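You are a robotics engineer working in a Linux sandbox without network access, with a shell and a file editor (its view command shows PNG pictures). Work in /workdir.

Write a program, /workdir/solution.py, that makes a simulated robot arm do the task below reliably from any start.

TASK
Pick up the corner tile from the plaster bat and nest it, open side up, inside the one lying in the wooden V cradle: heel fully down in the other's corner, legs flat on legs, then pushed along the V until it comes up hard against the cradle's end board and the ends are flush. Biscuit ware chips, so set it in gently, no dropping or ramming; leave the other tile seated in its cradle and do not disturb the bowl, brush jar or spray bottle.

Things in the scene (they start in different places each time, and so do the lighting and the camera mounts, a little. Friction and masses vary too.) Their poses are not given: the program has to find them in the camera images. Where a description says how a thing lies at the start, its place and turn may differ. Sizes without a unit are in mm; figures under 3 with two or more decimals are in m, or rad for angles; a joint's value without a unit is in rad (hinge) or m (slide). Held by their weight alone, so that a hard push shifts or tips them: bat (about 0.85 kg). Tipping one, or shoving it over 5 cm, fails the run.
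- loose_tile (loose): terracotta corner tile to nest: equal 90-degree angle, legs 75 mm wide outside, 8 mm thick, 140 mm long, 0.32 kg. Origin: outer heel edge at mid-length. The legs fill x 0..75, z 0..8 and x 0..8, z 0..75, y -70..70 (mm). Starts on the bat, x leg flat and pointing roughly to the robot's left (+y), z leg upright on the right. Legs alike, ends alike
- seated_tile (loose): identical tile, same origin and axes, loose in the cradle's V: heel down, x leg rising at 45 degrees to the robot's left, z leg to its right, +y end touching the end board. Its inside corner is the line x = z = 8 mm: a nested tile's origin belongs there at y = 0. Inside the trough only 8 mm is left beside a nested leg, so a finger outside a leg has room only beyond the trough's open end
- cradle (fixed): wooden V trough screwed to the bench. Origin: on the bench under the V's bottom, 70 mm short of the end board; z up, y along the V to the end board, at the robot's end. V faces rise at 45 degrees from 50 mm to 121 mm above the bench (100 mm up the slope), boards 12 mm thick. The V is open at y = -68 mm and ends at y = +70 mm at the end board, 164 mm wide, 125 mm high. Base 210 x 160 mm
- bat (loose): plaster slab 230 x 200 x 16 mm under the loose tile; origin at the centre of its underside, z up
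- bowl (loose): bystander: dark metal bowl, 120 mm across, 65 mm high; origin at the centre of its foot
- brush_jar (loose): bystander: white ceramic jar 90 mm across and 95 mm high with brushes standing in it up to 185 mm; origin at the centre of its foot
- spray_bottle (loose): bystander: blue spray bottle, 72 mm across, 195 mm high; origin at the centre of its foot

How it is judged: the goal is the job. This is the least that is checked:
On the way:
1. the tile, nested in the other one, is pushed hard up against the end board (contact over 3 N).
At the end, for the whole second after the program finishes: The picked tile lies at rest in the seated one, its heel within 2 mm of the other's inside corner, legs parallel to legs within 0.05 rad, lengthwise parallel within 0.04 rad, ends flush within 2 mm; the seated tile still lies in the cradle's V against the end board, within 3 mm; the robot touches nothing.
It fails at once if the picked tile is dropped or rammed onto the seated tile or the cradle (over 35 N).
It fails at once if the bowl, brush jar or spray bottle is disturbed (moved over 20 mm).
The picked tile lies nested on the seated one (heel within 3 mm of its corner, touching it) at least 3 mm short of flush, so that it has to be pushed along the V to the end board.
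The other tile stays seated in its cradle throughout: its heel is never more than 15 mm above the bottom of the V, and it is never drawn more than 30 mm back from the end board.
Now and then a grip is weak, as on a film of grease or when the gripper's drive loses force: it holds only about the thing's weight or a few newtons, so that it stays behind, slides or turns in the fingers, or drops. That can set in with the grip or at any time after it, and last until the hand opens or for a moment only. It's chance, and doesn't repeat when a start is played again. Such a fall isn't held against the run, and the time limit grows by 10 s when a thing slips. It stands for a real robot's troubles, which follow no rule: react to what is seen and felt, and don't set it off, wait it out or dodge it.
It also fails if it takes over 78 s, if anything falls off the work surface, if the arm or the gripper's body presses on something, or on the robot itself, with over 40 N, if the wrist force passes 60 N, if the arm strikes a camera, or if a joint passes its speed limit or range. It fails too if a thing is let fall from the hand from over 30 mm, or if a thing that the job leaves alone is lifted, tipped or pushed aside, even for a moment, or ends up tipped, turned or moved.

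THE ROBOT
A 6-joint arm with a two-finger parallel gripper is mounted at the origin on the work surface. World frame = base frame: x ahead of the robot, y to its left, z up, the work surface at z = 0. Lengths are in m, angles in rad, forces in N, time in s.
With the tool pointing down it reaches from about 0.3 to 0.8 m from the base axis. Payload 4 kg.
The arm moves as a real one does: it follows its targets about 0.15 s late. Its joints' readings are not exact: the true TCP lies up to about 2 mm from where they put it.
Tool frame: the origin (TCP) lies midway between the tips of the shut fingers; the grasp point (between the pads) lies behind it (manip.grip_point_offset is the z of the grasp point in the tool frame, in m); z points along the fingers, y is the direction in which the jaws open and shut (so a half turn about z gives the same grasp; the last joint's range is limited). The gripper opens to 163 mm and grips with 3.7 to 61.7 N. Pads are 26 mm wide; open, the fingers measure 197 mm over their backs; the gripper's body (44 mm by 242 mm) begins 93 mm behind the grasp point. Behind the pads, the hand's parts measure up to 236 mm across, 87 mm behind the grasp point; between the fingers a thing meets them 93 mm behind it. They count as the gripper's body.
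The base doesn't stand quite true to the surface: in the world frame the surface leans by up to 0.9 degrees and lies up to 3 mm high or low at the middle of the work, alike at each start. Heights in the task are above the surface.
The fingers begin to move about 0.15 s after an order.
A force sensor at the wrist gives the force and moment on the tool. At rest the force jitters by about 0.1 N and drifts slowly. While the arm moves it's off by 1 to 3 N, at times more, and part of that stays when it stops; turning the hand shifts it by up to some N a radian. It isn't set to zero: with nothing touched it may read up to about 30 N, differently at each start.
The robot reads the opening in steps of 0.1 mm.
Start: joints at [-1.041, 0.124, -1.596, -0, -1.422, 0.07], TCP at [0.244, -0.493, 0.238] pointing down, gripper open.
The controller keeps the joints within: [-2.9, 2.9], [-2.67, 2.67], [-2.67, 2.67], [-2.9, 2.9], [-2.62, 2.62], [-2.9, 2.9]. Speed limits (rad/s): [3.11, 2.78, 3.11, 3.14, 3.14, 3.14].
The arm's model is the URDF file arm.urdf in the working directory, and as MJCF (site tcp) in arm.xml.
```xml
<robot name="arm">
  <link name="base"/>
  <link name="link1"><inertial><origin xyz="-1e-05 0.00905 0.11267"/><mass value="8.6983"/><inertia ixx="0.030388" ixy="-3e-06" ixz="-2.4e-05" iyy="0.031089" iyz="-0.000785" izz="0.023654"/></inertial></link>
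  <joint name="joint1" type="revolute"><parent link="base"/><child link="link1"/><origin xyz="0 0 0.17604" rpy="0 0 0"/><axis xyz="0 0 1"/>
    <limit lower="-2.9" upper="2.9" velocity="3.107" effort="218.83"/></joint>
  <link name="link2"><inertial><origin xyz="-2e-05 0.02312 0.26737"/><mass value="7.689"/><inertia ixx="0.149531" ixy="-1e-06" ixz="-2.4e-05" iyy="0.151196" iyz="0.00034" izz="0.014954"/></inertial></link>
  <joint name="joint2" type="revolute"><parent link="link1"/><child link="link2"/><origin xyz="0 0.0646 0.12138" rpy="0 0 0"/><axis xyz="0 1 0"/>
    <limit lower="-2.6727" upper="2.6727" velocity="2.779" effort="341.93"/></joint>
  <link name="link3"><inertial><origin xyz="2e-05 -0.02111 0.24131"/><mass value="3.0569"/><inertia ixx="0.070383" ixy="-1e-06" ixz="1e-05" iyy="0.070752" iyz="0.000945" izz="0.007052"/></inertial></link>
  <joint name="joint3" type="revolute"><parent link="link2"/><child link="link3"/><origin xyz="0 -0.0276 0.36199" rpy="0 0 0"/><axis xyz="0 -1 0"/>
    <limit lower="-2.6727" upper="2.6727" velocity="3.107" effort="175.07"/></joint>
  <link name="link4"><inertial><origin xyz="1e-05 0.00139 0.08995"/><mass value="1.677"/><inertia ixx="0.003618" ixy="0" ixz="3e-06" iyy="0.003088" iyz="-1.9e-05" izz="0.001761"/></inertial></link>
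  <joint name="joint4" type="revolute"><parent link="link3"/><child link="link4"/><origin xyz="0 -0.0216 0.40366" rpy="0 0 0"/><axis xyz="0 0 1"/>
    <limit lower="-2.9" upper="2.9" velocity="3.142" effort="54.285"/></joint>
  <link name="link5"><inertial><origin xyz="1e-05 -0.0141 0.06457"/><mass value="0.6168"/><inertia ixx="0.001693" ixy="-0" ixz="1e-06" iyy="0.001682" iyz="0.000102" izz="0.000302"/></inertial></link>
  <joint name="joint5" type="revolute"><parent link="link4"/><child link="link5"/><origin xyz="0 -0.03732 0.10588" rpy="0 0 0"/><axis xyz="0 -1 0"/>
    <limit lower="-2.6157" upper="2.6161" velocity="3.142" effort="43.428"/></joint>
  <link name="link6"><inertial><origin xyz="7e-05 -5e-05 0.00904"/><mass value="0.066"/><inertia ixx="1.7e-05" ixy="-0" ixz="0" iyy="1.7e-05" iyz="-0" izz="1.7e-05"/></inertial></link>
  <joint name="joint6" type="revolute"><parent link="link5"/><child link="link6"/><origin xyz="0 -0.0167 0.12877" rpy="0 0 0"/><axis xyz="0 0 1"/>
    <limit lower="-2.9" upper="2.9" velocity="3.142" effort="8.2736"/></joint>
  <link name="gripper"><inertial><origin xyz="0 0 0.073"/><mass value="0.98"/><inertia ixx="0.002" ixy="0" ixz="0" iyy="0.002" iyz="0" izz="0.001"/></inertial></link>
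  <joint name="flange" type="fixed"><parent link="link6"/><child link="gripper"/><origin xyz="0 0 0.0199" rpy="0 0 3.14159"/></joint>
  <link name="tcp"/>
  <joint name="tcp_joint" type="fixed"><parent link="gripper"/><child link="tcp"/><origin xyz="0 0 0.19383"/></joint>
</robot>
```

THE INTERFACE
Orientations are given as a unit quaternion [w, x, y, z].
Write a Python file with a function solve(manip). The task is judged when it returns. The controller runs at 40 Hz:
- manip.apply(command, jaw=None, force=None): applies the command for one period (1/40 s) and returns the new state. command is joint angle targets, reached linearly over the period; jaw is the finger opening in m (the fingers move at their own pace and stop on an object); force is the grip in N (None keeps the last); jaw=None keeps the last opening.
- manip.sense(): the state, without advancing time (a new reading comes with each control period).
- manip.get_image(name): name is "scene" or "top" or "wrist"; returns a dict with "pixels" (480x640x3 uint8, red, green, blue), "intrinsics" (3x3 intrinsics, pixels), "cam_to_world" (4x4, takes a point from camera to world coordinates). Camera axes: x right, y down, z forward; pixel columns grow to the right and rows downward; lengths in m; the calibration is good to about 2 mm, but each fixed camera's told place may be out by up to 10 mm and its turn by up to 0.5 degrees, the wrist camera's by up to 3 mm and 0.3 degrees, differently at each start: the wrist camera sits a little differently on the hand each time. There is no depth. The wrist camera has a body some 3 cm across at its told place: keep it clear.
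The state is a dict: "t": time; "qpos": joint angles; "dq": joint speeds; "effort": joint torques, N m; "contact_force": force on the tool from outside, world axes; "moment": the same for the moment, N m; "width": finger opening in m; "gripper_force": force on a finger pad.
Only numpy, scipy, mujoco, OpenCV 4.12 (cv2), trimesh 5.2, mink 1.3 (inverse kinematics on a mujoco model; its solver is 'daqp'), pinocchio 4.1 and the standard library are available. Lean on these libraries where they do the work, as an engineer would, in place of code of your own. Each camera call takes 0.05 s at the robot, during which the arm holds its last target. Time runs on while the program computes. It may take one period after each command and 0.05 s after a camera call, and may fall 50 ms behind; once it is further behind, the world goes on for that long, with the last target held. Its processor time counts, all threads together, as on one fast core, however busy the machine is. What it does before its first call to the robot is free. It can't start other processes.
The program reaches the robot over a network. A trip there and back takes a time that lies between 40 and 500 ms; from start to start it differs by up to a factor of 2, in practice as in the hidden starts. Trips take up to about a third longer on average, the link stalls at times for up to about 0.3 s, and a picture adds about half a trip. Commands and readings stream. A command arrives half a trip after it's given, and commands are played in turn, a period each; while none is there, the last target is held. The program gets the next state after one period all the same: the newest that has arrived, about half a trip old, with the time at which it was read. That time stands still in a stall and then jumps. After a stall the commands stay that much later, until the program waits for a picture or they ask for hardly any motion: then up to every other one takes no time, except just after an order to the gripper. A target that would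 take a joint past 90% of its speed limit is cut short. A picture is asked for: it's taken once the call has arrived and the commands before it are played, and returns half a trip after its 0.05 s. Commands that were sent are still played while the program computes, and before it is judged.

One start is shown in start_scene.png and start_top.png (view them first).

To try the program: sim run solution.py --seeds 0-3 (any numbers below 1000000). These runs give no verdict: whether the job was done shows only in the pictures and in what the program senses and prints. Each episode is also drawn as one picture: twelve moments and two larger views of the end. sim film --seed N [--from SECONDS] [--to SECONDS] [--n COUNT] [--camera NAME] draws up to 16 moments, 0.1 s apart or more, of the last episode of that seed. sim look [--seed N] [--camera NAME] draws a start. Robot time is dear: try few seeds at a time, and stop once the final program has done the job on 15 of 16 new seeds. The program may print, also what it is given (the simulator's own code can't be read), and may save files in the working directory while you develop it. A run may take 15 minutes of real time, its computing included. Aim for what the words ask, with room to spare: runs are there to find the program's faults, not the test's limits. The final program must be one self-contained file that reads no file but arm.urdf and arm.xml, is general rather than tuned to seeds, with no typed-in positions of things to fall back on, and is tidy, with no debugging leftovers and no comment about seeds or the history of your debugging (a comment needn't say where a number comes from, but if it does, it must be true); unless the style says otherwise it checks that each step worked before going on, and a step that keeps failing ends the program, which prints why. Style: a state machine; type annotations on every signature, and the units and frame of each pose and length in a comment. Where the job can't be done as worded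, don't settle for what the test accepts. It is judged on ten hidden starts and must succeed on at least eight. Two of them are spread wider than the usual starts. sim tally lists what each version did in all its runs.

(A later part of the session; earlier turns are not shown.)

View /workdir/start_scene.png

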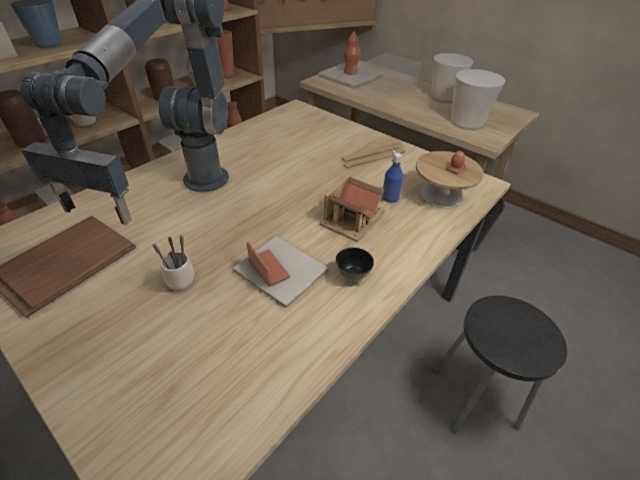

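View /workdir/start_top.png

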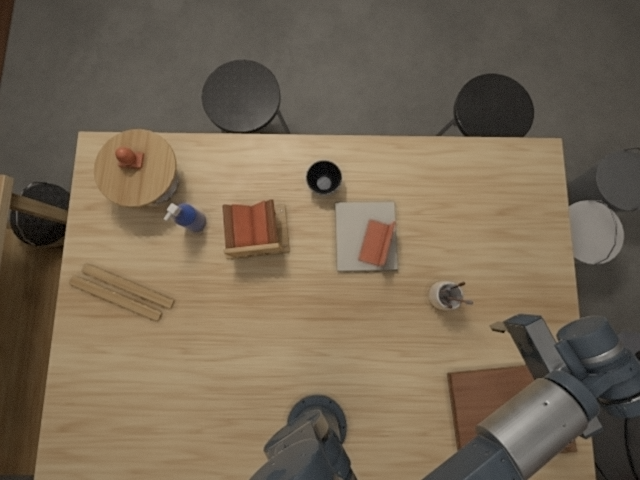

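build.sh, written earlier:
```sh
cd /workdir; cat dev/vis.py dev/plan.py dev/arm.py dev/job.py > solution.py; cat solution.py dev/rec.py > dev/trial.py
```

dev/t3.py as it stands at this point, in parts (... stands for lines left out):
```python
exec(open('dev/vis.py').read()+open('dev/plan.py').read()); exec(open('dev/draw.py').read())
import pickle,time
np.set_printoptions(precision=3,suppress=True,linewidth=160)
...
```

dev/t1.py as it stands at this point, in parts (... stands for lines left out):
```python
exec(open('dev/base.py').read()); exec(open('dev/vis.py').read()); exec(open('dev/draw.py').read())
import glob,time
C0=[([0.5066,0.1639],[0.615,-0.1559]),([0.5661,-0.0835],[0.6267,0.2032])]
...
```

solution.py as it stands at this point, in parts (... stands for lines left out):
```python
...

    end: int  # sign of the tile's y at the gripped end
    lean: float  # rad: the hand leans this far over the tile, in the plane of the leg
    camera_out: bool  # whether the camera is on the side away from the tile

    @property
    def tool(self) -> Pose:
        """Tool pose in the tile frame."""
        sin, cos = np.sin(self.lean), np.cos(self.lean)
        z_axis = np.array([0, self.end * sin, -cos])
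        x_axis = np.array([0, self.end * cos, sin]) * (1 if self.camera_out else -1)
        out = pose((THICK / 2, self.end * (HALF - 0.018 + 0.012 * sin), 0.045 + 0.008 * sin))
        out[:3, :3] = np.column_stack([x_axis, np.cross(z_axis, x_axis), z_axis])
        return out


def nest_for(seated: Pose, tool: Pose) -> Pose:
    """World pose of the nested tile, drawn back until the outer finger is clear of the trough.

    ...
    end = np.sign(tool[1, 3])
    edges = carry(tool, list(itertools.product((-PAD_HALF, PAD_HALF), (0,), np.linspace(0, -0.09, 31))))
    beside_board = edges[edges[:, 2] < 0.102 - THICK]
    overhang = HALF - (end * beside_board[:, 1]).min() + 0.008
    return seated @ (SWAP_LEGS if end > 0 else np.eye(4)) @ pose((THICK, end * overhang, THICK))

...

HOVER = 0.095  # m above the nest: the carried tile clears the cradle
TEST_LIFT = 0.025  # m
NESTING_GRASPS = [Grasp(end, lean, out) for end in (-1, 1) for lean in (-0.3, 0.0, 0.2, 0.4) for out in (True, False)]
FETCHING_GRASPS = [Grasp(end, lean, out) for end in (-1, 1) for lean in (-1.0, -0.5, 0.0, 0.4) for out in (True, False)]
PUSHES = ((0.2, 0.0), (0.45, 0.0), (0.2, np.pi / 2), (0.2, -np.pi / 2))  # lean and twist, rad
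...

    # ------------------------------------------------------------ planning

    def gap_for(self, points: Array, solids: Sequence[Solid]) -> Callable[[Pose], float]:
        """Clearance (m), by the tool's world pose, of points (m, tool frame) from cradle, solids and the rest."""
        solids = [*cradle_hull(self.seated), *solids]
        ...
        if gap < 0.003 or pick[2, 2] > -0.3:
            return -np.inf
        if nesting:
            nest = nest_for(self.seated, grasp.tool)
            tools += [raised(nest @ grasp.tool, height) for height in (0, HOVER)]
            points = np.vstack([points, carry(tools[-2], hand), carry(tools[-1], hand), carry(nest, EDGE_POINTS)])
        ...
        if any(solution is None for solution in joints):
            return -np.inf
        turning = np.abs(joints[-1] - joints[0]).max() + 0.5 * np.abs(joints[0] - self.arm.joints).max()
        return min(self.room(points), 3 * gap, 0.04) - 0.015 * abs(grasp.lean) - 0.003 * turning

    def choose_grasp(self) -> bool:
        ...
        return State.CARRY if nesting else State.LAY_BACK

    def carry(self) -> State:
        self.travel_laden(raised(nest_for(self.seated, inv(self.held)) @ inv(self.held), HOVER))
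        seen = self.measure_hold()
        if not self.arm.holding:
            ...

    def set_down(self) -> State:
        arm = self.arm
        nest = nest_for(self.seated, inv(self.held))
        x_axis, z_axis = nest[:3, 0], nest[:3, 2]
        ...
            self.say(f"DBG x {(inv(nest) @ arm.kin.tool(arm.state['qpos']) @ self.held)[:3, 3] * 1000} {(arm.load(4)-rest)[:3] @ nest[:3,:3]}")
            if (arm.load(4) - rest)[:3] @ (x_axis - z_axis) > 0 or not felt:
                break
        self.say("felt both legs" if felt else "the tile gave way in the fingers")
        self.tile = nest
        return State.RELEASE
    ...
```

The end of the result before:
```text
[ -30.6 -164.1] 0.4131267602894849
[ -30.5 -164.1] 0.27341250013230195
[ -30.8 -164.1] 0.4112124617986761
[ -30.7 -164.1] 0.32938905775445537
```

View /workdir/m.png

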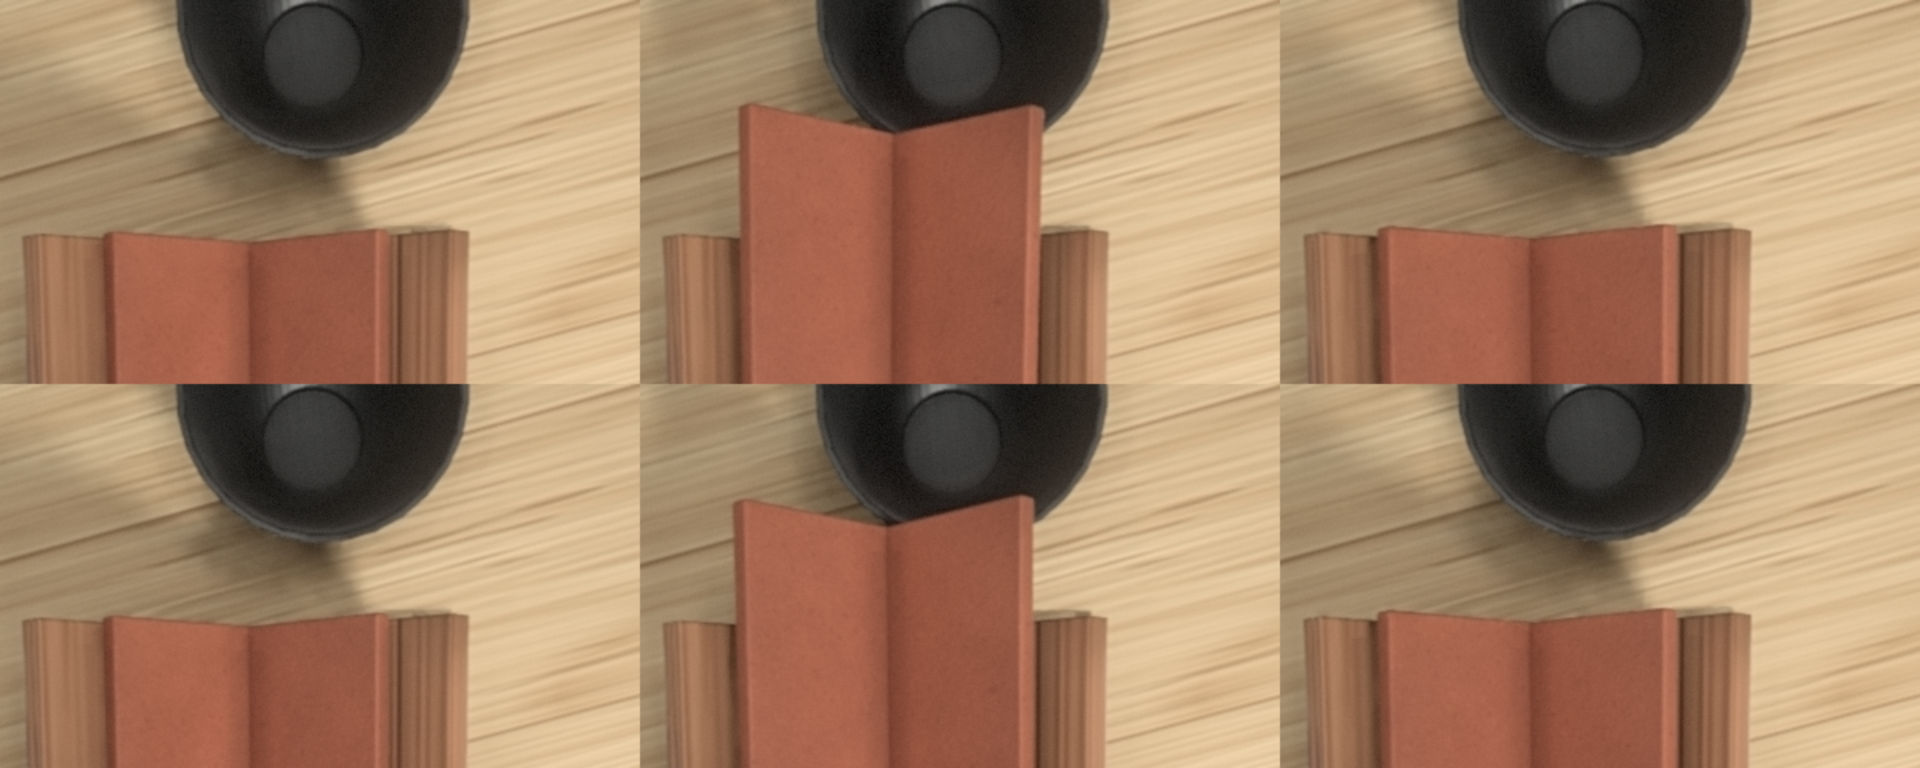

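```bash
cd /workdir; python - <<'E'
import re
s=open('dev/plan.py').read()
s=s.replace("""    camera_out: bool  # whether the camera is on the side away from the tile
""","""    camera_out: bool  # whether the camera is on the side away from the tile
    snug: bool = False  # trades margins for less overhang, when something stands by the open end
""")
s=s.replace("self.end * (HALF - 0.018 + 0.012 * sin)","self.end * (HALF - inset + 0.012 * sin)").replace("        z_axis = np.array([0, self.end * sin, -cos])\n","        inset = 0.015 if self.snug else 0.018  # m from the end\n        z_axis = np.array([0, self.end * sin, -cos])\n")
s=s.replace("def nest_for(seated: Pose, tool: Pose) -> Pose:","def nest_for(seated: Pose, tool: Pose, snug: bool) -> Pose:").replace(".min() + 0.008",".min() + (0.005 if snug else 0.008)  # m")
open('dev/plan.py','w').write(s)
s=open('dev/job.py').read()
s=s.replace("nest_for(self.seated, grasp.tool)","nest_for(self.seated, grasp.tool, grasp.snug)").replace("nest_for(self.seated, inv(self.held))","self.nest")
s=s.replace("    def gap_for(",'''    @property
    def nest(self) -> Pose:
        """World pose to set the tile down in, as it is held now."""
        return nest_for(self.seated, inv(self.held), self.grasp.snug and not self.spare)

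    def gap_for(''')
a=s.index("NESTING_GRASPS =");b=s.index("PUSHES =")
s=s[:a]+'''NESTING_GRASPS = [Grasp(end, lean, out, snug) for end in (-1, 1) for out in (True, False)
                  for lean, snug in ((-0.3, False), (0.0, False), (0.0, True), (0.2, False), (0.4, False))]
FETCHING_GRASPS = [Grasp(end, lean, out) for end in (-1, 1) for out in (True, False)
                   for lean in (-1.0, -0.5, 0.0, 0.4)]
'''+s[b:]
s=s.replace("        return min(self.room(points), 3 * gap, 0.04) - 0.015 * abs(grasp.lean) - 0.003 * turning","        cost = 0.015 * abs(grasp.lean) + 0.003 * turning + 0.001 * grasp.snug\n        return min(self.room(points), 3 * gap, 0.04) - cost")
s=re.sub(r".*DBG.*\n","",s)
s=s.replace('''self.say("felt both legs" if felt else "the tile gave way in the fingers")''','''self.say(f"resting on the seated tile with {norm((arm.load(4) - rest)[:3]):.1f} N" if felt
                 else "the tile gave way in the fingers")''')
open('dev/job.py','w').write(s)
s=open('dev/vis.py').read()
s='''"""Nest a corner tile in the one lying in the V cradle and push it flush against the end board.

The upright leg is pinched next to one end, so that the outer finger stays beyond the trough's open
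end. The tile is turned through 45 degrees, set down by touch with that end overhanging, let go, and
pushed home with the shut fingers. Poses come from fitting the tile's edges in the wrist camera.

Lengths are in m, angles in rad and forces in N. A Pose is a 4x4 transform; "world" is the base frame.
"""
'''+s
open('dev/vis.py','w').write(s)
E
sh dev/build.sh; rm dev/fault.txt; awk 'length>120{print FILENAME": "FNR}' solution.py; cat solution.py | sed -n '1,470p'
```

```bash
cd /workdir; sed -n '640,1000p' solution.py
```

```text
"""Nest a corner tile in the one lying in the V cradle and push it flush against the end board.

The upright leg is pinched next to one end, so that the outer finger stays beyond the trough's open
end. The tile is turned through 45 degrees, set down by touch with that end overhanging, let go, and
pushed home with the shut fingers. Poses come from fitting the tile's edges in the wrist camera.

Lengths are in m, angles in rad and forces in N. A Pose is a 4x4 transform; "world" is the base frame.
"""
from __future__ import annotations

import enum
import itertools
from collections import Counter, deque
from collections.abc import Callable, Iterable, Sequence
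from dataclasses import dataclass
from typing import Any

import cv2
import mink
import mujoco
import numpy as np
from scipy.interpolate import BPoly
from scipy.optimize import approx_fprime
from scipy.spatial.transform import Rotation

cv2.setNumThreads(1)

Array = np.ndarray
Pose = np.ndarray  # 4x4 rigid transform, translation in m

# ---------------------------------------------------------------- geometry


def pose(xyz: Sequence[float] | Array = (0, 0, 0), rotvec: Sequence[float] | Array = (0, 0, 0)) -> Pose:
    """Transform from a translation (m) and a rotation vector (rad), both in the parent frame."""
    out = np.eye(4)
    out[:3, :3] = Rotation.from_rotvec(rotvec).as_matrix()
    out[:3, 3] = xyz
    return out


def carry(frame: Pose, points: Sequence[float] | Array) -> Array:
    """Points (m) given in `frame`, expressed in its parent frame."""
    return np.asarray(points) @ frame[:3, :3].T + frame[:3, 3]


def turn_of(frame: Pose) -> Array:
    """Rotation vector (rad) of a transform."""
    return Rotation.from_matrix(frame[:3, :3]).as_rotvec()


def box(x: tuple[float, float], y: tuple[float, float], z: tuple[float, float]) -> Array:
    """The eight corners (m) of a box; the first is the lowest and the last the highest."""
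    return np.array(list(itertools.product(x, y, z)))


inv = np.linalg.inv
norm = np.linalg.norm

# Tile frame (m): origin on the outer heel edge at mid-length, legs along +x and +z.
LEG, THICK, HALF, EDGE_RADIUS = 0.075, 0.008, 0.070, 0.001
TILE_BOXES = (box((0, LEG), (-HALF, HALF), (0, THICK)), box((0, THICK), (-HALF, HALF), (0, LEG)))
TILE_CORNERS = np.vstack(TILE_BOXES)
TILE_CENTRE = np.array([0.0217, 0.0, 0.0217])  # centre of mass
SWAP_LEGS = pose(rotvec=np.pi * np.array([1, 0, 1]) / np.sqrt(2))  # maps the tile onto itself
BAT_TOP = 0.016  # m above the bench
BAT = box((-0.115, 0.115), (-0.1, 0.1), (0, BAT_TOP))  # m, bat frame
# Cradle frame (m): origin on the bench under the V, y towards the end board, z up.
SEATED_IN_CRADLE = pose((0, 0, 0.050), (0, -np.pi / 4, 0))
END_BOARD = box((-0.082, 0.082), (0.0705, 0.082), (0, 0.125))
CRADLE = (box((-0.085, 0.085), (-0.07, 0.082), (0, 0.125)), box((-0.105, 0.105), (-0.08, 0.08), (0, 0.015)))
# Seated tile's frame (m).
V_BOARDS = (box((-0.012, 0.1), (-0.068, HALF), (-0.012, -0.0005)),
            box((-0.012, -0.0005), (-0.068, HALF), (-0.012, 0.1)))
# Tool frame (m): z along the fingers, y along the jaws' travel, the camera on the +x side.
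FINGER_THICK, PAD_HALF = 0.017, 0.013
PAD = np.array([0, 0, -0.012])  # the middle of the part of the pads that is on the tile

Solid = tuple[Pose, Array]  # a box: its frame in the world, and its corners (m) in that frame


def tile_solids(tile: Pose) -> list[Solid]:
    """The legs of a tile (world pose)."""
    return [(tile, leg) for leg in TILE_BOXES]


def cradle_solids(seated: Pose) -> list[Solid]:
    """The boards of the cradle under the seated tile (world pose)."""
    return [(seated, board) for board in V_BOARDS] + [(seated @ inv(SEATED_IN_CRADLE), END_BOARD)]


def cradle_hull(seated: Pose) -> list[Solid]:
    """Boxes that enclose the cradle under the seated tile (world pose)."""
    return [(seated @ inv(SEATED_IN_CRADLE), corners) for corners in CRADLE]


def finger_solids(tool: Pose, width: float) -> list[Solid]:
    """The fingers and their carriages, a little oversize, for a tool pose (world) and an opening (m)."""
    near, far = width / 2 - 0.002, width / 2 + FINGER_THICK + 0.003
    fingers = [box((-0.016, 0.016), span, (-0.11, 0.003)) for span in ((near, far), (-far, -near))]
    return [(tool, corners) for corners in (*fingers, box((-0.024, 0.024), (-0.12, 0.12), (-0.12, -0.096)))]


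def tile_edges() -> tuple[Array, Array, Array, Array]:
    """Points along the tile's edges (m, tile frame), their tangents, their two faces' normals, their radii (m)."""
    section = np.array([(0, 0, 0), (LEG, 0, 0), (LEG, 0, THICK), (THICK, 0, THICK), (THICK, 0, LEG), (0, 0, LEG)])
    along = np.array([0.0, 1.0, 0.0])
    sides = np.roll(section, -1, axis=0) - section
    normals = np.cross(along, sides / norm(sides, axis=1, keepdims=True))
    edges = []
    for i, corner in enumerate(section):
        edges.append((corner - HALF * along, 2 * HALF * along, normals[i - 1], normals[i]))
        edges += [(corner + end * HALF * along, sides[i], normals[i], end * along) for end in (-1, 1)]
    rows = []
    for start, span, face_a, face_b in edges:
        count = max(1, int(norm(span) / (0.006 if span[1] else 0.004)))
        rows += [(start + span * (k + 1) / (count + 1), span / norm(span), face_a, face_b) for k in range(count)]
    table = np.array(rows)
    inside_corner = np.isclose(table[:, 0, ::2], THICK).all(1)
    return table[:, 0], table[:, 1], table[:, 2:], np.where(inside_corner, 0, EDGE_RADIUS)


EDGE_POINTS, EDGE_TANGENTS, EDGE_FACES, EDGE_RADII = tile_edges()
FACE_POINTS = np.array([point for y in np.linspace(-0.064, 0.064, 12) for up in np.linspace(0.01, 0.07, 7)
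                        for point in ((up, y, THICK / 2), (THICK / 2, y, up))])  # m, tile frame

# ---------------------------------------------------------------- vision

# Trust in a guess, along (m) and about (rad) the world axes.
LEVEL = (0.02, 0.02, 0.01, 0.012, 0.012, 0.1)
FREE = (0.03, 0.03, 0.03, 0.3, 0.3, 0.3)
GRIPPED = (0.005, 0.005, 0.005, 0.015, 0.015, 0.015)
RECOGNISED = 0.25  # least quality of a fit


class View:
    """One picture with its calibration and its map of terracotta colour."""

    def __init__(self, image: dict[str, Array], blockers: Sequence[Solid] = ()) -> None:
        self.camera: Pose = np.array(image["cam_to_world"])  # world
        self.lens = np.array(image["intrinsics"])  # px
        self.blockers = list(blockers)
        self.rgb = cv2.GaussianBlur(image["pixels"].astype(np.float32), (0, 0), 0.7)
        red, green, blue = cv2.split(cv2.log(self.rgb + 4))
        # Log colour ratios hardly change with the shading.
        self.redness = (red - green) - 0.7 * np.maximum(green - blue, 0)
        self.redness *= np.clip((self.rgb[..., 0] - 20) / 25, 0, 1)
        self.redness -= np.median(self.redness[::8, ::8])
        self.layers = np.dstack([self.rgb, self.redness])
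        self.warmth = red - blue  # near 0 on plaster and ceramic, well above on wood

    def project(self, points: Array) -> Array:
        """Pixels of world points (m)."""
        local = (points - self.camera[:3, 3]) @ self.camera[:3, :3]
        return (local / np.maximum(local[:, 2:], 0.01)) @ self.lens[:2].T

    def at_height(self, pixel: Array, height: float) -> Array:
        """World point (m) seen at a pixel, given its world z (m)."""
        ray = self.camera[:3, :3] @ np.linalg.solve(self.lens, [pixel[0], pixel[1], 1.0])
        return self.camera[:3, 3] + ray * (height - self.camera[2, 3]) / ray[2]

    def hidden(self, points: Array, solids: Iterable[Solid]) -> Array:
        """Which world points (m) lie behind any of the solids."""
        out = np.zeros(len(points), bool)
        for frame, corners in solids:
            back = inv(frame)
            eye = carry(back, self.camera[:3, 3])
            rays = carry(back, points) - eye + 1e-12
            low, high = (corners[0] + 1e-4 - eye) / rays, (corners[-1] - 1e-4 - eye) / rays
            enter, leave = np.minimum(low, high).max(1), np.maximum(low, high).min(1)
            out |= (enter < leave) & (enter < 1) & (leave > 0)
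        return out

    def outline(self, solids: Iterable[Solid], shrink: int) -> Array:
        """Mask of the solids in the picture shrunk by a whole factor."""
        mask = np.zeros((self.rgb.shape[0] // shrink, self.rgb.shape[1] // shrink), np.uint8)
        for frame, corners in solids:
            pixels = (self.project(carry(frame, corners)) + 0.5) / shrink - 0.5
            cv2.fillConvexPoly(mask, cv2.convexHull(np.int32(pixels * 8)), 1, shift=3)
        return mask

    def evidence(self, shrink: int, ignore: Sequence[Solid] = ()) -> Array:
        """Per pixel of the shrunk picture: +1 for terracotta, -1 for anything else, 0 if ignored."""
        small = cv2.resize(self.redness, None, fx=1 / shrink, fy=1 / shrink, interpolation=cv2.INTER_AREA)
        ignored = self.outline([*self.blockers, *ignore], shrink) > 0
        small = np.where(ignored, 0, small)
        # Glare pales a tile and a tile reddens the wood next to it, so compare with the reddest patch nearby.
        peak = cv2.dilate(cv2.medianBlur(small, 5), np.ones((35, 35), np.uint8))
        threshold = np.maximum(0.11, 0.6 * peak)
        out = np.clip((small / threshold - 1) * 4, -1, 1)
        out[ignored] = 0
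        return out

    def cover(self, tile: Pose, solids: Sequence[Solid]) -> float:
        """1 if the visible part of a tile (world pose) is terracotta, falling to 0 if half of it isn't."""
        points = carry(tile, FACE_POINTS)
        pixels = np.int32(self.project(points).round())
        seen = (pixels >= 0).all(1) & (pixels < self.rgb.shape[1::-1]).all(1)
        seen &= ~self.hidden(points, [*self.blockers, *solids])
        if seen.mean() < 0.15:
            return 0.0
        share = np.mean(self.redness[pixels[seen, 1], pixels[seen, 0]] > 0.1)
        return float(np.clip((share - 0.5) / 0.35, 0, 1))

    def match_edges(self, tile: Pose, reach: int, solids: Sequence[Solid], by_colour: bool) -> tuple[Array, ...]:
        """Search `reach` px to either side of each visible edge point of a tile (world pose).

        Returns the points (m, tile frame), the pixels found, the search directions and the weights.
        With `by_colour` only the outline is used, and only where the terracotta colour ends.
        """
        sight = carry(inv(tile), self.camera[:3, 3]) - EDGE_POINTS
        sight /= norm(sight, axis=1, keepdims=True)
        facing = np.einsum("nfk,nk->nf", EDGE_FACES, sight)
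        corner = EDGE_FACES.sum(1)
        on_outline = facing.min(1) < 0
        # On a rounded edge the outline is where the line of sight grazes it.
        normal = np.where(on_outline[:, None], np.cross(EDGE_TANGENTS, sight), corner)
        normal *= np.sign((normal * corner).sum(1, keepdims=True)) / (norm(normal, axis=1, keepdims=True) + 1e-9)
        local = EDGE_POINTS + EDGE_RADII[:, None] * (normal - corner)
        points = carry(tile, local)
        pixels = self.project(points)
        keep = (facing.max(1) > 0) & (pixels > 4).all(1) & (pixels < np.array(self.rgb.shape[1::-1]) - 5).all(1)
        keep &= ~self.hidden(carry(tile, EDGE_POINTS), [*tile_solids(tile), *self.blockers, *solids])
        on_outline &= ~self.hidden(carry(tile, EDGE_POINTS + 0.001 * normal - 0.3 * sight), tile_solids(tile))
        if by_colour:
            keep &= on_outline
        if not keep.any():
            return np.zeros((0, 3)), np.zeros((0, 2)), np.zeros((0, 2)), np.zeros(0)
        local, pixels = local[keep], pixels[keep]
        tangent = self.project(carry(tile, local + 0.001 * EDGE_TANGENTS[keep])) - pixels
        tangent /= norm(tangent, axis=1, keepdims=True) + 1e-9
        outward = self.project(carry(tile, local + 0.001 * normal[keep])) - pixels
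        across = tangent[:, ::-1] * [1, -1]
        across *= np.where((outward * across).sum(1) < 0, -1, 1)[:, None]

        steps = np.arange(-reach - 1, reach + 1.1, 0.5)
        line = pixels[:, None] + steps[:, None] * across[:, None]
        profile = np.mean([cv2.remap(self.layers, np.float32(line + side * tangent[:, None]), None, cv2.INTER_LINEAR,
                                     borderMode=cv2.BORDER_REPLICATE) for side in (-3, -1.5, 0, 1.5, 3)], axis=0)
        fall = profile[:, :-2] - profile[:, 2:]
        colour = np.maximum(fall[..., 3], 0) * on_outline[keep, None]
        strength = colour / 0.03 if by_colour else colour / 0.04 + norm(fall[..., :3], axis=2) / 15
        steps = steps[1:-1]
        best = (strength * np.exp(-0.5 * (steps / reach) ** 2))[:, 1:-1].argmax(1) + 1
        rows = np.arange(len(best))
        before, peak, after = (strength[rows, best + k] for k in (-1, 0, 1))
        offset = steps[best] + 0.25 * np.clip((before - after) / np.minimum(before - 2 * peak + after, -1e-6), -2, 2)
        weight = np.tanh(np.maximum(peak - 0.2, 0) / 1.5) * (np.abs(offset) < reach)
        return local, pixels + offset[:, None] * across, across, weight


def refine(view: View, guess: Pose, spread: Sequence[float], solids: Sequence[Solid] = (),
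           reaches: Sequence[int] = (14, 8, 4)) -> tuple[float, Pose]:
    """Fit a tile's world pose to its edges; returns the fit's quality (0..1) and the pose.

    `spread` is how far the guess is trusted along (m) and about (rad) the world axes, `solids` is
    whatever else may hide the tile, and `reaches` (px) are the stages of the rough fit by colour.
    """
    pivot = carry(guess, TILE_CENTRE)
    centred = pose(-pivot) @ guess
    prior = (1.5 / np.array(spread)) ** 2

    def moved(step: Array) -> Pose:
        return pose(pivot + step[:3], step[3:]) @ centred

    def descend(step: Array, stages: Iterable[int], by_colour: bool) -> tuple[float, Array]:
        agree = 0.0
        for reach in stages:
            points, found, across, weight = view.match_edges(moved(step), reach, solids, by_colour)
            if np.count_nonzero(weight) < 12:
                return 0.0, step

            def misses(trial: Array) -> Array:
                return ((view.project(carry(moved(trial), points)) - found) * across).sum(1)

            for _ in range(3):  # Gauss-Newton with Cauchy weights
                miss, slope = misses(step), approx_fprime(step, misses, 1e-6)
                trust = weight / (1 + (3 * miss / reach) ** 2)
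                gain = slope.T * trust
                step = step - np.linalg.solve(gain @ slope + np.diag(prior), gain @ miss + prior * step)
            agree = float(np.mean(weight / (1 + misses(step) ** 2)))
        return agree, step

    rough = descend(np.zeros(6), reaches, True)[1]
    # Narrow faces put false edges next to true ones, which reads as a wrong distance: try several.
    sight = np.r_[pivot - view.camera[:3, 3], 0, 0, 0]
    agree, step = max((descend(rough + share * sight, (3, 2), False) for share in (0, -0.012, 0.012, -0.025)),
                      key=lambda fit: fit[0])
    return agree * view.cover(moved(step), solids), moved(step)


def search(view: View, evidence: Array, guesses: Iterable[Pose], radius: float,
           shape: Sequence[Array] = TILE_BOXES) -> list[tuple[float, Pose]]:
    """Slide each guess (world pose of `shape`) level by up to `radius` (m) to where it covers most evidence.

    Returns (score, pose), best first; the score is the net area covered, in px.
    """
    shrink, margin = len(view.rgb) // len(evidence), 64
    evidence = cv2.copyMakeBorder(evidence, *[margin] * 4, cv2.BORDER_CONSTANT, value=-0.1)
    found = []
    for guess in guesses:
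        centre = carry(guess, np.vstack(shape).mean(0))
        reach = int(min(margin, radius * view.lens[0, 0] / norm(centre - view.camera[:3, 3]) / shrink + 1))
        mask = view.outline([(guess, corners) for corners in shape], shrink)
        x, y, w, h = cv2.boundingRect(mask)
        if w == 0:
            continue
        window = evidence[margin + y - reach:margin + y + h + reach, margin + x - reach:margin + x + w + reach]
        scores = cv2.matchTemplate(window, np.float32(mask[y:y + h, x:x + w]), cv2.TM_CCORR)
        _, score, _, where = cv2.minMaxLoc(scores)
        pixel = view.project(centre[None])[0] + shrink * (np.array(where) - reach)
        found.append((score * shrink ** 2, pose(view.at_height(pixel, centre[2]) - centre) @ guess))
    return sorted(found, key=lambda item: -item[0])


def find_nested(view: View, seated: Pose) -> tuple[float, Pose]:
    """Quality (0..1) and world pose of the uppermost tile lying along the V, given the seated one (world)."""
    evidence = view.evidence(2)
    guesses = [seated @ pose((THICK, -overhang, THICK)) for overhang in np.arange(0, HALF, 0.004)]
    guess = max(guesses, key=lambda tile: evidence[view.outline(tile_solids(tile) + tile_solids(seated), 2) > 0].sum())
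    return refine(view, guess, LEVEL, cradle_solids(seated), (8, 4))


def find_anywhere(view: View, seated: Pose) -> tuple[float, Pose]:
    """Quality (0..1) and world pose of a tile that has come to rest any way up, given the seated one (world)."""
    evidence = view.evidence(4, tile_solids(seated))
    count, _, stats, centres = cv2.connectedComponentsWithStats(np.uint8(evidence > 0.5))
    spots = {i: view.at_height(4 * centres[i], 0.05) for i in range(1, count) if stats[i, cv2.CC_STAT_AREA] > 30}
    spots = {i: spot for i, spot in spots.items() if spot[0] > 0.2 and abs(spot[1]) < 0.5}
    if not spots:
        return 0.0, np.eye(4)
    blob = max(spots, key=lambda i: stats[i, cv2.CC_STAT_AREA])
    over_cradle = gap_to_solids(view.at_height(4 * centres[blob], 0.12)[None], cradle_hull(seated)[:1]) < 0.015
    # The attitudes in which a tile is stable on the flat (on a leg, on an end, heel up), then all others.
    stable = [pose(rotvec=turn) for turn in ((0, 0, 0), (np.pi / 2, 0, 0), (0, 3 * np.pi / 4, 0))]
    tilted = [pose(rotvec=(0, roll, 0)) @ pose(rotvec=(pitch, 0, 0)) for roll in np.arange(-1, 4) * np.pi / 4
              for pitch in (-0.9, -0.45, 0, 0.45, 0.9)]
    solids = cradle_solids(seated)
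    fits = [(0.0, np.eye(4))]
    for attitudes, bonus in ((stable, 0.05), (tilted, 0.0)):
        guesses = []
        for attitude in attitudes:
            centre = carry(attitude, TILE_CENTRE)
            height = centre[2] - carry(attitude, TILE_CORNERS)[:, 2].min() + (0.085 if over_cradle else BAT_TOP / 2)
            guess = pose(view.at_height(4 * centres[blob], height) - centre) @ attitude
            guesses += spun(guess, np.arange(0, 2 * np.pi, 0.2 if bonus else 0.35))
        for _, guess in search(view, evidence, guesses, 0.05)[:8]:
            quality, tile = refine(view, guess, FREE, solids, (14, 10, 6, 4))
            fits.append((quality + bonus, tile))
        if max(fit[0] for fit in fits) > 0.55:
            break
    return max(fits, key=lambda fit: fit[0])


def spun(tile: Pose, angles: Iterable[float]) -> list[Pose]:
    """A tile's world pose turned about the vertical through its centre by each angle (rad)."""
    centre = carry(tile, TILE_CENTRE)
    return [pose(centre, (0, 0, angle)) @ pose(-centre) @ tile for angle in angles]


def in_reach(view: View) -> Array:
    """Mask of the pixels that show the part of the bench in or near the arm's reach."""
    return view.outline([(np.eye(4), box((0.25, 0.92), (-0.62, 0.62), (0, 0.001)))], 1)


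def survey_tiles(top: View) -> tuple[Pose, Pose] | None:
    """Rough world poses of the loose and the seated tile: the one with plaster round it is loose."""
    evidence = top.evidence(1)
    mask = np.uint8(evidence > 0) & in_reach(top)
    count, labels, stats, centres = cv2.connectedComponentsWithStats(mask)
    blobs = [i for i in range(1, count)
             if stats[i, cv2.CC_STAT_AREA] > 300 and norm(top.at_height(centres[i], 0.05)[:2]) < 0.85]
    if len(blobs) < 2:
        return None
    blobs = sorted(blobs, key=lambda i: -top.redness[labels == i].mean())[:2]
    rims = {i: cv2.dilate(np.uint8(labels == i), np.ones((15, 15), np.uint8)) > mask for i in blobs}
    blobs.sort(key=lambda i: np.percentile(top.warmth[rims[i]], 25))
    found = []
    for i, rest, turn in zip(blobs, (pose((0, 0, BAT_TOP)), SEATED_IN_CRADLE), (1.4, 0.8)):
        guess = pose((*top.at_height(centres[i], 0.05)[:2], 0), (0, 0, np.pi / 2)) @ rest
        found.append(search(top, evidence, spun(guess, np.arange(-turn, turn, 0.05)), 0.06)[0][1])
    return found[0], found[1]


def survey_others(top: View, loose: Pose, seated: Pose) -> tuple[Pose, Array]:
    """The bat's world pose, and rows of (x, y, radius, height), m, world: cylinders round the bystanders."""
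    bench = in_reach(top)
    level = top.rgb[..., 1] / np.median(top.rgb[..., 1][bench > 0])
    grey = np.clip((0.65 - top.warmth / np.median(top.warmth[bench > 0])) * 5, -1, 1)
    plaster = np.where(top.outline(tile_solids(loose), 1) > 0, 1, np.minimum(grey, (level - 0.4) * 5))
    guesses = [pose((*carry(loose, TILE_CENTRE)[:2], 0), (0, 0, yaw)) for yaw in np.arange(0, np.pi, 0.1)]
    bat = search(top, np.float32(plaster), guesses, 0.09, [BAT])[0][1]
    taken = top.outline([(bat, BAT * 1.1), cradle_hull(seated)[0]], 1)
    kinds = (  # colour; then, in m: radius and height of the coloured part, keep-out radius and height
        (np.clip(-top.warmth * 3 - 0.3, 0, 1), 0.036, 0.065, 0.040, 0.195),  # spray bottle
        (np.clip((0.7 - level) * 3, 0, 1) * (top.redness < 0.15), 0.060, 0.050, 0.060, 0.065),  # bowl
        (np.clip(grey + 0.5, 0, 1), 0.045, 0.070, 0.048, 0.185))  # brush jar
    rows = []
    for colour, size, middle, radius, height in kinds:
        reach = round(size * top.lens[0, 0] / (top.camera[2, 3] - middle))
        kernel = np.zeros((4 * reach + 1,) * 2, np.float32)
        for scale, weight in ((1.8, -0.6), (1.25, 0.0), (1.0, 1.0)):
            cv2.circle(kernel, (2 * reach,) * 2, round(scale * reach), weight, -1)
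        where = cv2.minMaxLoc(cv2.filter2D(np.float32(colour * (taken == 0)), -1, kernel) * bench)[3]
        x, y, _ = top.at_height(np.array(where), middle)
        taken |= top.outline([(pose((x, y, 0)), box((-radius, radius), (-radius, radius), (0, height)))], 1)
        rows.append([x, y, radius, height])
    return bat, np.array(rows)


# ---------------------------------------------------------------- kinematics and clearance


class Kinematics:
    """Forward and inverse kinematics of the TCP (world poses, joint angles in rad)."""

    LIMITS = np.array([2.9, 2.67, 2.67, 2.9, 2.62, 2.9]) - 0.06
    ELBOW_BEND = 0.35  # rad: stay this far from the stretched arm

    def __init__(self) -> None:
        self.config = mink.Configuration(mujoco.MjModel.from_xml_path("arm.xml"))
        self.config.model.jnt_limited[:] = 0  # the ranges are checked in `reach`
        self.task = mink.FrameTask("tcp", "site", position_cost=1.0, orientation_cost=0.3)

    def tool(self, joints: Array) -> Pose:
        self.config.update(joints)
        return self.config.get_transform_frame_to_world("tcp", "site").as_matrix()

    def follow(self, tool: Pose, joints: Array) -> Array | None:
        """The solution next to `joints`, or None if there is none."""
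        self.config.update(joints)
        self.task.set_target(mink.SE3.from_matrix(tool))
        for _ in range(14):
            step = mink.solve_ik(self.config, [self.task], 1.0, "daqp", damping=1e-6, limits=[])
            self.config.integrate_inplace(step, min(1.0, 0.6 / (np.abs(step).max() + 1e-9)))
            if np.abs(step).max() < 1e-3:
                return self.config.q if norm(self.task.compute_error(self.config)) < 1e-4 else None
        return None

    def reach(self, tool: Pose) -> Array | None:
        """The elbow-up, wrist-down solution well inside the joint ranges, or None."""
        wrist = carry(tool, (0, 0, -0.3425))
        bearing = np.arctan2(wrist[1], wrist[0])
        joints = self.follow(tool, np.array([bearing, 0.4, -1.2, 0, -1.5, bearing - np.arctan2(*tool[1::-1, 0])]))
        if joints is None:
            return None
        joints = (joints + np.pi) % (2 * np.pi) - np.pi
        usable = (np.abs(joints) < self.LIMITS).all() and joints[2] < -self.ELBOW_BEND and joints[4] < -0.3
        return joints if usable else None


def hand_points(width: float) -> Array:
    """Points (m, tool frame) on the fingers at an opening (m), the gripper's body, the camera and the wrist."""
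    sides = [sign * (width / 2 + depth) for sign in (-1, 1) for depth in (0, FINGER_THICK)]
    fingers = itertools.product((-PAD_HALF, PAD_HALF), sides, np.linspace(0, -0.09, 7))
    body = itertools.product((-0.022, 0.022), np.linspace(-0.121, 0.121, 11), (-0.102, -0.145, -0.19))
    camera = box((0.065, 0.102), (-0.04, 0.0), (-0.19, -0.155))
    wrist = [(r * np.cos(a), r * np.sin(a), z) for a in np.arange(8) * np.pi / 4
             for r, z in ((0.045, -0.22), (0.05, -0.28), (0.08, -0.34))]
    return np.vstack([list(fingers), list(body), camera, wrist])


def gap_to_cylinders(points: Array, cylinders: Array) -> float:
    """Least signed distance (m) from world points (m) to upright cylinders standing on the bench."""
    out = np.stack([norm(points[:, None, :2] - cylinders[:, :2], axis=2) - cylinders[:, 2],
                    points[:, 2:] - cylinders[:, 3]])
    return float((norm(np.maximum(out, 0), axis=0) + np.minimum(out.max(0), 0)).min())


def gap_to_solids(points: Array, solids: Iterable[Solid]) -> float:
```

```text
    def glide(self, goal: Pose, speed: float, stop: Callable[[], bool] = bool) -> bool:
        """Move straight to a world pose at a mean `speed` (m/s); False if `stop` cut the move short."""
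        start = self.target
        shift, turn = goal[:3, 3] - start[:3, 3], turn_of(goal @ inv(start))
        steps = int(RATE * max(0.3, norm(shift) / speed, norm(turn) / 0.5, 1.6 * np.sqrt(norm(shift))))
        for i in range(1, steps + 1):
            share = eased(i / steps)
            self.send_tool(pose(start[:3, 3] + share * shift, share * turn) @ pose(-start[:3, 3]) @ start)
            if stop():
                return False
        return True

    def creep(self, direction: Array, limit: float, overrun: float, force: float, rest: Array) -> bool:
        """Feel along a world direction until the push on the tool stays `force` (N) above the load at `rest`.

        False if nothing is met within `limit` (m). The pace is such that the target runs on by only
        `overrun` (m) before the news of a contact arrives.
        """
        start, asked, stale = self.target, 0.0, 0
        while asked < limit:
            if (rest - self.load(2))[:3] @ direction > force:
                self.hold(self.delay)
                if (rest - self.load(4))[:3] @ direction > force:
                    return True
            if stale < 3:  # wait while the link stalls
                asked += overrun / self.delay / RATE
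            before = self.state["t"]
            self.send_tool(pose(asked * direction) @ start)
            stale = 0 if self.state["t"] > before else stale + 1
        return False

    def move_jaws(self, width: float, speed: float) -> None:
        """Open the jaws to `width` (m) at `speed` (m/s) and see that they got there."""
        now = self.state["width"]
        for self.jaw in np.linspace(now, width, 2 + int(abs(width - now) / speed * RATE)):
            self.send(self.joints)
        if not self.wait_for(lambda: self.state["width"] > width - 0.003, 2.0):
            raise StepFailed("the jaws don't open")

    def wait_for(self, done: Callable[[], bool], seconds: float) -> bool:
        for _ in range(round(seconds * RATE)):
            if done():
                return True
            self.send(self.joints)
        return False

    def travel(self, tool_goal: Pose, gap: Callable[[Pose], float], pace: float = 1.0) -> None:
        """Swing to a world pose in the lowest arc that keeps clear; `gap` gives a tool pose's clearance (m)."""
        start, goal = self.joints, self.kin.reach(tool_goal)
        if goal is None:
            raise StepFailed("a pose is out of the arm's reach")
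        ends = [(tool[:3, 3], gap(tool)) for tool in (self.target, tool_goal)]

        def spare(joints: Array) -> float:
            tool = self.kin.tool(joints)
            return gap(tool) - min(0.04, *(clear + 0.2 * norm(tool[:3, 3] - spot) for spot, clear in ends))

        arcs = []
        for lift in (0.0, 0.1, 0.2, 0.35, 0.5, 0.75):  # rad at the shoulder
            up = np.array([0, -lift, 0, 0, 0, 0])
            arc = BPoly(np.array([start, start, start + up, goal + up, goal, goal])[:, None], [0, 1])
            arcs.append((min(spare(joints) for joints in arc(np.linspace(0.04, 0.96, 20))), arc))
            if arcs[-1][0] > -0.003:
                break
        margin, arc = max(arcs, key=lambda item: item[0])
        if margin < -0.025:
            raise StepFailed("there is no clear path for the hand")
        shares = np.linspace(0, 1, 40)
        seconds = max(0.4, (np.abs(arc(shares, 1)) / [1.2, 1.2, 1.4, 1.8, 1.8, 2.2]).max(),
                      np.sqrt((np.abs(arc(shares, 2)) / [2.5, 2.5, 3, 5, 5, 6]).max()))
        path = arc(np.linspace(0, 1, int(seconds / pace * RATE) + 1))
        lags = []
        for i, joints in enumerate(path[1:], 1):
            self.send(joints)
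            if norm(self.state["dq"]) > 0.2:
                lags.append(i - norm(path[:i + 1] - self.state["qpos"], axis=1).argmin())
        if len(lags) > 15:
            self.delay = max(0.25, float(np.median(lags)) / RATE)


# ---------------------------------------------------------------- the job

HOVER = 0.095  # m above the nest: the carried tile clears the cradle
TEST_LIFT = 0.025  # m
NESTING_GRASPS = [Grasp(end, lean, out, snug) for end in (-1, 1) for out in (True, False)
                  for lean, snug in ((-0.3, False), (0.0, False), (0.0, True), (0.2, False), (0.4, False))]
FETCHING_GRASPS = [Grasp(end, lean, out) for end in (-1, 1) for out in (True, False)
                   for lean in (-1.0, -0.5, 0.0, 0.4)]
PUSHES = ((0.2, 0.0), (0.45, 0.0), (0.2, np.pi / 2), (0.2, -np.pi / 2))  # lean and twist, rad
MAX_SETBACKS = 3  # per state


class State(enum.Enum):
    SURVEY = enum.auto()  # find everything roughly in the top camera
    SIGHT_CRADLE = enum.auto()  # measure the seated tile with the wrist camera
    SIGHT_TILE = enum.auto()  # measure the loose tile with the wrist camera
    PICK = enum.auto()  # pinch it, lift it a little and measure how it is held
    CARRY = enum.auto()  # bring it over the cradle and measure that again
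    SET_DOWN = enum.auto()  # lower it and feel for both legs of the seated tile
    RELEASE = enum.auto()
    INSPECT = enum.auto()  # is it nested, and is it flush?
    PUSH = enum.auto()  # slide it against the end board
    LAY_BACK = enum.auto()  # lay a badly held tile flat on the bat
    FIND = enum.auto()  # look for a fallen tile
    DONE = enum.auto()


class Job:
    """The state machine. Each state has a method of its name, which returns the next state."""

    def __init__(self, manip: Any) -> None:
        self.arm = Arm(manip)
        self.state = State.SURVEY
        self.setbacks: Counter[State] = Counter()
        # World poses, set by the survey and kept up to date.
        self.tile: Pose = np.eye(4)
        self.seated: Pose = np.eye(4)
        self.bat: Pose = np.eye(4)
        self.cradle_view: Pose = np.eye(4)  # of the tool, for every picture of the cradle
        self.bystanders = np.zeros((0, 4))  # rows of x, y, radius, height: m, world
        self.held: Pose = np.eye(4)  # the tile in the tool frame
        self.grasp: Grasp | None = None
        self.spare = 0.0  # m: extra gap to start feeling from, after an early contact
        self.pushed = False

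    def run(self) -> None:
        try:
            while self.state is not State.DONE:
                self.state = getattr(self, self.state.name.lower())()
        except StepFailed as why:
            self.say(f"giving up: {why}")

    def say(self, text: str) -> None:
        print(f"{self.arm.state['t']:5.1f} s  {self.state.name}: {text}")

    def setback(self, why: str, then: State) -> State:
        """Note that the present state didn't work out, and give up if that keeps happening."""
        self.setbacks[self.state] += 1
        if self.setbacks[self.state] > MAX_SETBACKS:
            raise StepFailed(f"{why}, again and again")
        self.say(f"{why}; going to {then.name}")
        return then

    # ------------------------------------------------------------ planning

    @property
    def nest(self) -> Pose:
        """World pose to set the tile down in, as it is held now."""
        return nest_for(self.seated, inv(self.held), self.grasp.snug and not self.spare)

    def gap_for(self, points: Array, solids: Sequence[Solid]) -> Callable[[Pose], float]:
        """Clearance (m), by the tool's world pose, of points (m, tool frame) from cradle, solids and the rest."""
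        solids = [*cradle_hull(self.seated), *solids]

        def gap(tool: Pose) -> float:
            world = carry(tool, points)
            return min(gap_to_cylinders(world, self.bystanders), gap_to_solids(world, solids), world[:, 2].min())
        return gap

    def travel_empty(self, tool: Pose, width: float) -> None:
        """Swing to a world pose while the jaws go to `width` (m)."""
        points = np.vstack([hand_points(width), hand_points(self.arm.jaw)])
        self.arm.jaw = width
        self.arm.travel(tool, self.gap_for(points, tile_solids(self.tile)))

    def travel_laden(self, tool: Pose, pace: float = 1.0) -> None:
        """Swing to a world pose with the tile."""
        points = np.vstack([hand_points(THICK), carry(self.held, EDGE_POINTS[::4])])
        self.arm.travel(tool, self.gap_for(points, []), pace)

    def room(self, points: Array) -> float:
        """Clearance (m) of world points (m) from the bystanders; heights are surer than places."""
        above = np.maximum(points[:, 2] - self.bystanders[:, 3].min(), 0)
        low = self.bystanders[:, 3] == self.bystanders[:, 3].min()
        return min(gap_to_cylinders(points, self.bystanders[~low]),
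                   gap_to_cylinders(points + np.outer(above, (0, 0, 1.5)), self.bystanders[low]) + 0.015)

    def vantage(self, attitude: Pose, aim: Array, distance: float) -> Pose:
        """World pose of the tool, in the given attitude, that shows a world point (m) from about `distance` (m)."""
        gap = self.gap_for(hand_points(WIDE), tile_solids(self.tile))
        distance += 0.04 * self.setbacks[self.state]
        options = []
        for further, aside in itertools.product((0.0, 0.04, 0.08, 0.14), (0.0, 0.035, -0.035, 0.07)):
            camera = attitude @ self.arm.mount
            camera[:3, 3] = aim - camera[:3, :3] @ (0, -aside, distance + further)
            tool = camera @ inv(self.arm.mount)
            if self.arm.kin.reach(tool) is not None:
                if gap(tool) > 0.03:
                    return tool
                options.append(tool)
        if not options:
            raise StepFailed("no viewpoint is in reach")
        return max(options, key=gap)

    def merit(self, tile: Pose, grasp: Grasp, nesting: bool) -> float:
        """Clearance (m) of a grasp on a tile (world pose), less a little for leaning and turning."""
        hand, pick = hand_points(AJAR), tile @ grasp.tool
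        tools = [pick, pick @ pose((0, 0, -0.05)), raised(pick, TEST_LIFT)]
        points = np.vstack([carry(tool, hand) for tool in tools])
        solids = [*cradle_solids(self.seated), *tile_solids(self.seated), cradle_hull(self.seated)[1]]
        gap = min(points[:, 2].min() - BAT_TOP, gap_to_solids(points, solids))
        if gap < 0.003 or pick[2, 2] > -0.3:
            return -np.inf
        if nesting:
            nest = nest_for(self.seated, grasp.tool, grasp.snug)
            tools += [raised(nest @ grasp.tool, height) for height in (0, HOVER)]
            points = np.vstack([points, carry(tools[-2], hand), carry(tools[-1], hand), carry(nest, EDGE_POINTS)])
        joints = [self.arm.kin.reach(tool) for tool in tools]
        if any(solution is None for solution in joints):
            return -np.inf
        turning = np.abs(joints[-1] - joints[0]).max() + 0.5 * np.abs(joints[0] - self.arm.joints).max()
        cost = 0.015 * abs(grasp.lean) + 0.003 * turning + 0.001 * grasp.snug
        return min(self.room(points), 3 * gap, 0.04) - cost

    def choose_grasp(self) -> bool:
        """Set the best grasp, on either leg; False if it only serves to fetch the tile back to the bat."""
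        for grasps, nesting, least in ((NESTING_GRASPS, True, -0.015), (FETCHING_GRASPS, False, -0.02)):
            options = [(self.merit(tile, grasp, nesting), tile, grasp)
                       for tile in (self.tile, self.tile @ SWAP_LEGS) for grasp in grasps]
            merit, tile, grasp = max(options, key=lambda option: option[0])
            if merit > least:
                self.tile, self.grasp = tile, grasp
                return nesting
        raise StepFailed("the tile lies where no grasp is in reach and clear of its surroundings")

    def spot_on_bat(self, tools_for: Callable[[Pose], list[Pose]]) -> Pose:
        """World pose of the tile lying in the middle of the bat, turned to suit the tool poses (world) it needs."""
        gap = self.gap_for(hand_points(AJAR), [])

        def merit(flat: Pose) -> float:
            tools = tools_for(flat)
            joints = [self.arm.kin.reach(tool) for tool in (*tools, raised(tools[0], 0.015))]
            if any(solution is None for solution in joints) or np.ptp(joints, axis=0).max() > 1.6:
                return -np.inf
            return min(*map(gap, tools), 0.03) - 0.006 * np.abs(joints[0] - self.arm.joints).max()

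        middle = pose(self.bat[:3, 3] + (-TILE_CENTRE[0], 0, BAT_TOP))
        return max(spun(middle, np.arange(0, 2 * np.pi, np.pi / 8)), key=merit)

    def measure_hold(self) -> bool:
        """Update how the tile sits in the hand from a picture; False if it isn't seen there."""
        view = self.arm.look()
        if not self.arm.holding:
            return False
        tool = view.camera @ inv(self.arm.mount)
        fits = [refine(view, tool @ self.held, GRIPPED, reaches=reaches) for reaches in ((), (14, 8, 4))]
        # A tile that slips can only turn about the pads and slide down between them.
        down = -tool[2, :3] * (1, 0, 1)
        evidence = view.evidence(4, tile_solids(self.seated))
        slips = [hinged(tool @ pose(slide * down), PAD, (0, turn, 0)) @ self.held
                 for turn in np.arange(-1.6, 1.61, 0.08) for slide in (0, 0.01, 0.02)]
        slips.sort(key=lambda tile: -evidence[view.outline(tile_solids(tile), 4) > 0].sum())
        for guess in slips[:3]:
            quality, tile = refine(view, guess, FREE, reaches=(20, 14, 8, 4))
            if abs(carry(inv(tile) @ tool, PAD)[0] - THICK / 2) < 0.008:
                fits.append((quality - 0.08, tile))
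        quality, tile = max(fits, key=lambda fit: fit[0])
        if quality > RECOGNISED:
            self.held = inv(tool) @ tile
        return quality > RECOGNISED

    def has_slipped(self, turn: float) -> bool:
        """Whether the tile has turned by more than `turn` (rad) from the planned grasp, slid, or parted the jaws."""
        slip = inv(self.grasp.tool) @ inv(self.held)
        return not self.arm.pinching or norm(turn_of(slip)) > turn or norm(carry(slip, PAD) - PAD) > 0.008

    def let_go(self) -> None:
        """Ease the grip, open slowly and draw the fingers off the leg."""
        arm = self.arm
        arm.grip = 5.0
        arm.hold(0.3)
        arm.move_jaws(arm.state["width"] + 0.014, 0.025)
        arm.grip = GRIP
        arm.glide(arm.target @ pose((0, 0, -0.045)), 0.08)
        arm.glide(raised(arm.target, 0.03), 0.08)

    # ------------------------------------------------------------ states

    def survey(self) -> State:
        top = View(self.arm.manip.get_image("top"))
        tiles = survey_tiles(top)
        if tiles is None:
            return self.setback("the top camera doesn't show two tiles", State.SURVEY)
        self.tile, self.seated = tiles
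        self.bat, self.bystanders = survey_others(top, *tiles)
        return State.SIGHT_CRADLE

    def sight_cradle(self) -> State:
        aim = carry(self.seated, TILE_CENTRE + (0, -0.015, 0))
        self.cradle_view = self.vantage(pusher_for(self.seated), aim, 0.3)
        self.travel_empty(self.cradle_view, WIDE)
        view = self.arm.look()
        guess = search(view, view.evidence(4), spun(self.seated, np.arange(-0.2, 0.21, 0.05)), 0.04)[0][1]
        quality, seated = refine(view, guess, LEVEL, cradle_solids(guess))
        if quality < RECOGNISED:
            return self.setback("the seated tile isn't recognised", State.SIGHT_CRADLE)
        shift = (seated - self.seated)[:2, 3]  # m, world: the top camera's error, much the same all over
        self.bystanders[:, :2] += shift
        self.tile[:2, 3] += shift
        self.bat[:2, 3] += shift
        self.seated = seated
        self.say(f"seated tile at {seated[:3, 3].round(3)} m, fit {quality:.2f}")
        return State.SIGHT_TILE

    def sight_tile(self) -> State:
        self.choose_grasp()
        self.travel_empty(self.vantage(self.tile @ self.grasp.tool, carry(self.tile, TILE_CENTRE), 0.3), WIDE)
        view = self.arm.look()
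        evidence = view.evidence(4, tile_solids(self.seated))
        guess = search(view, evidence, spun(self.tile, np.arange(-0.25, 0.26, 0.05)), 0.04)[0][1]
        level = np.abs(guess[2, :3]).max() > 0.9995
        quality, tile = refine(view, guess, LEVEL if level else FREE, cradle_solids(self.seated))
        if quality < RECOGNISED:
            return self.setback("the loose tile isn't where it was thought to be", State.FIND)
        if not self.setbacks:
            self.bat[2, 3] = tile[2, 3] - BAT_TOP
        self.tile = tile
        self.say(f"loose tile at {tile[:3, 3].round(3)} m, fit {quality:.2f}")
        return State.PICK

    def pick(self) -> State:
        arm = self.arm
        nesting = self.choose_grasp()
        self.say(f"{self.grasp}")
        pick = self.tile @ self.grasp.tool
        self.travel_empty(pick @ pose((0, 0, -0.05)), AJAR)
        arm.glide(pick, 0.06)
        arm.settle()
        arm.jaw, arm.grip = 0.0, 15.0
        arm.wait_for(lambda: arm.state["width"] < 1.2 * THICK, 1.5)
        arm.grip = GRIP
        if not (arm.wait_for(lambda: arm.state["gripper_force"] > 0.7 * GRIP, 1.2) and arm.pinching):
            self.let_go()
            return self.setback("the jaws didn't close firmly on the leg", State.SIGHT_TILE)
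        arm.glide(raised(pick, TEST_LIFT), 0.05)
        self.held = inv(self.grasp.tool)
        if not self.measure_hold() or self.has_slipped(0.06):
            arm.grip = 8.0  # N: a tile that sits askew gives way when it meets its support
            if arm.holding:
                arm.glide(pick, 0.03)
            self.let_go()
            return self.setback("the tile didn't come up with the hand", State.SIGHT_TILE)
        return State.CARRY if nesting else State.LAY_BACK

    def carry(self) -> State:
        self.travel_laden(raised(self.nest @ inv(self.held), HOVER))
        seen = self.measure_hold()
        if not self.arm.holding:
            return self.setback("the tile fell from the hand", State.FIND)
        if not seen or self.has_slipped(0.1):
            return self.setback("the tile slipped in the fingers", State.LAY_BACK)
        return State.SET_DOWN

    def set_down(self) -> State:
        arm = self.arm
        nest = self.nest
        x_axis, z_axis = nest[:3, 0], nest[:3, 2]
        # The pinched leg is midway between the pads; where it seems to be tells the camera's sideways error.
        error = carry(inv(self.held), PAD)[0] - THICK / 2  # m, along the held tile's x
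        shift = error * (np.sign(self.held[1, 0]) * self.cradle_view[:3, 1] - x_axis)  # m, world
        near = pose(shift) @ nest @ pose((0.009 + self.spare, 0, 0.005 + self.spare)) @ inv(self.held)
```

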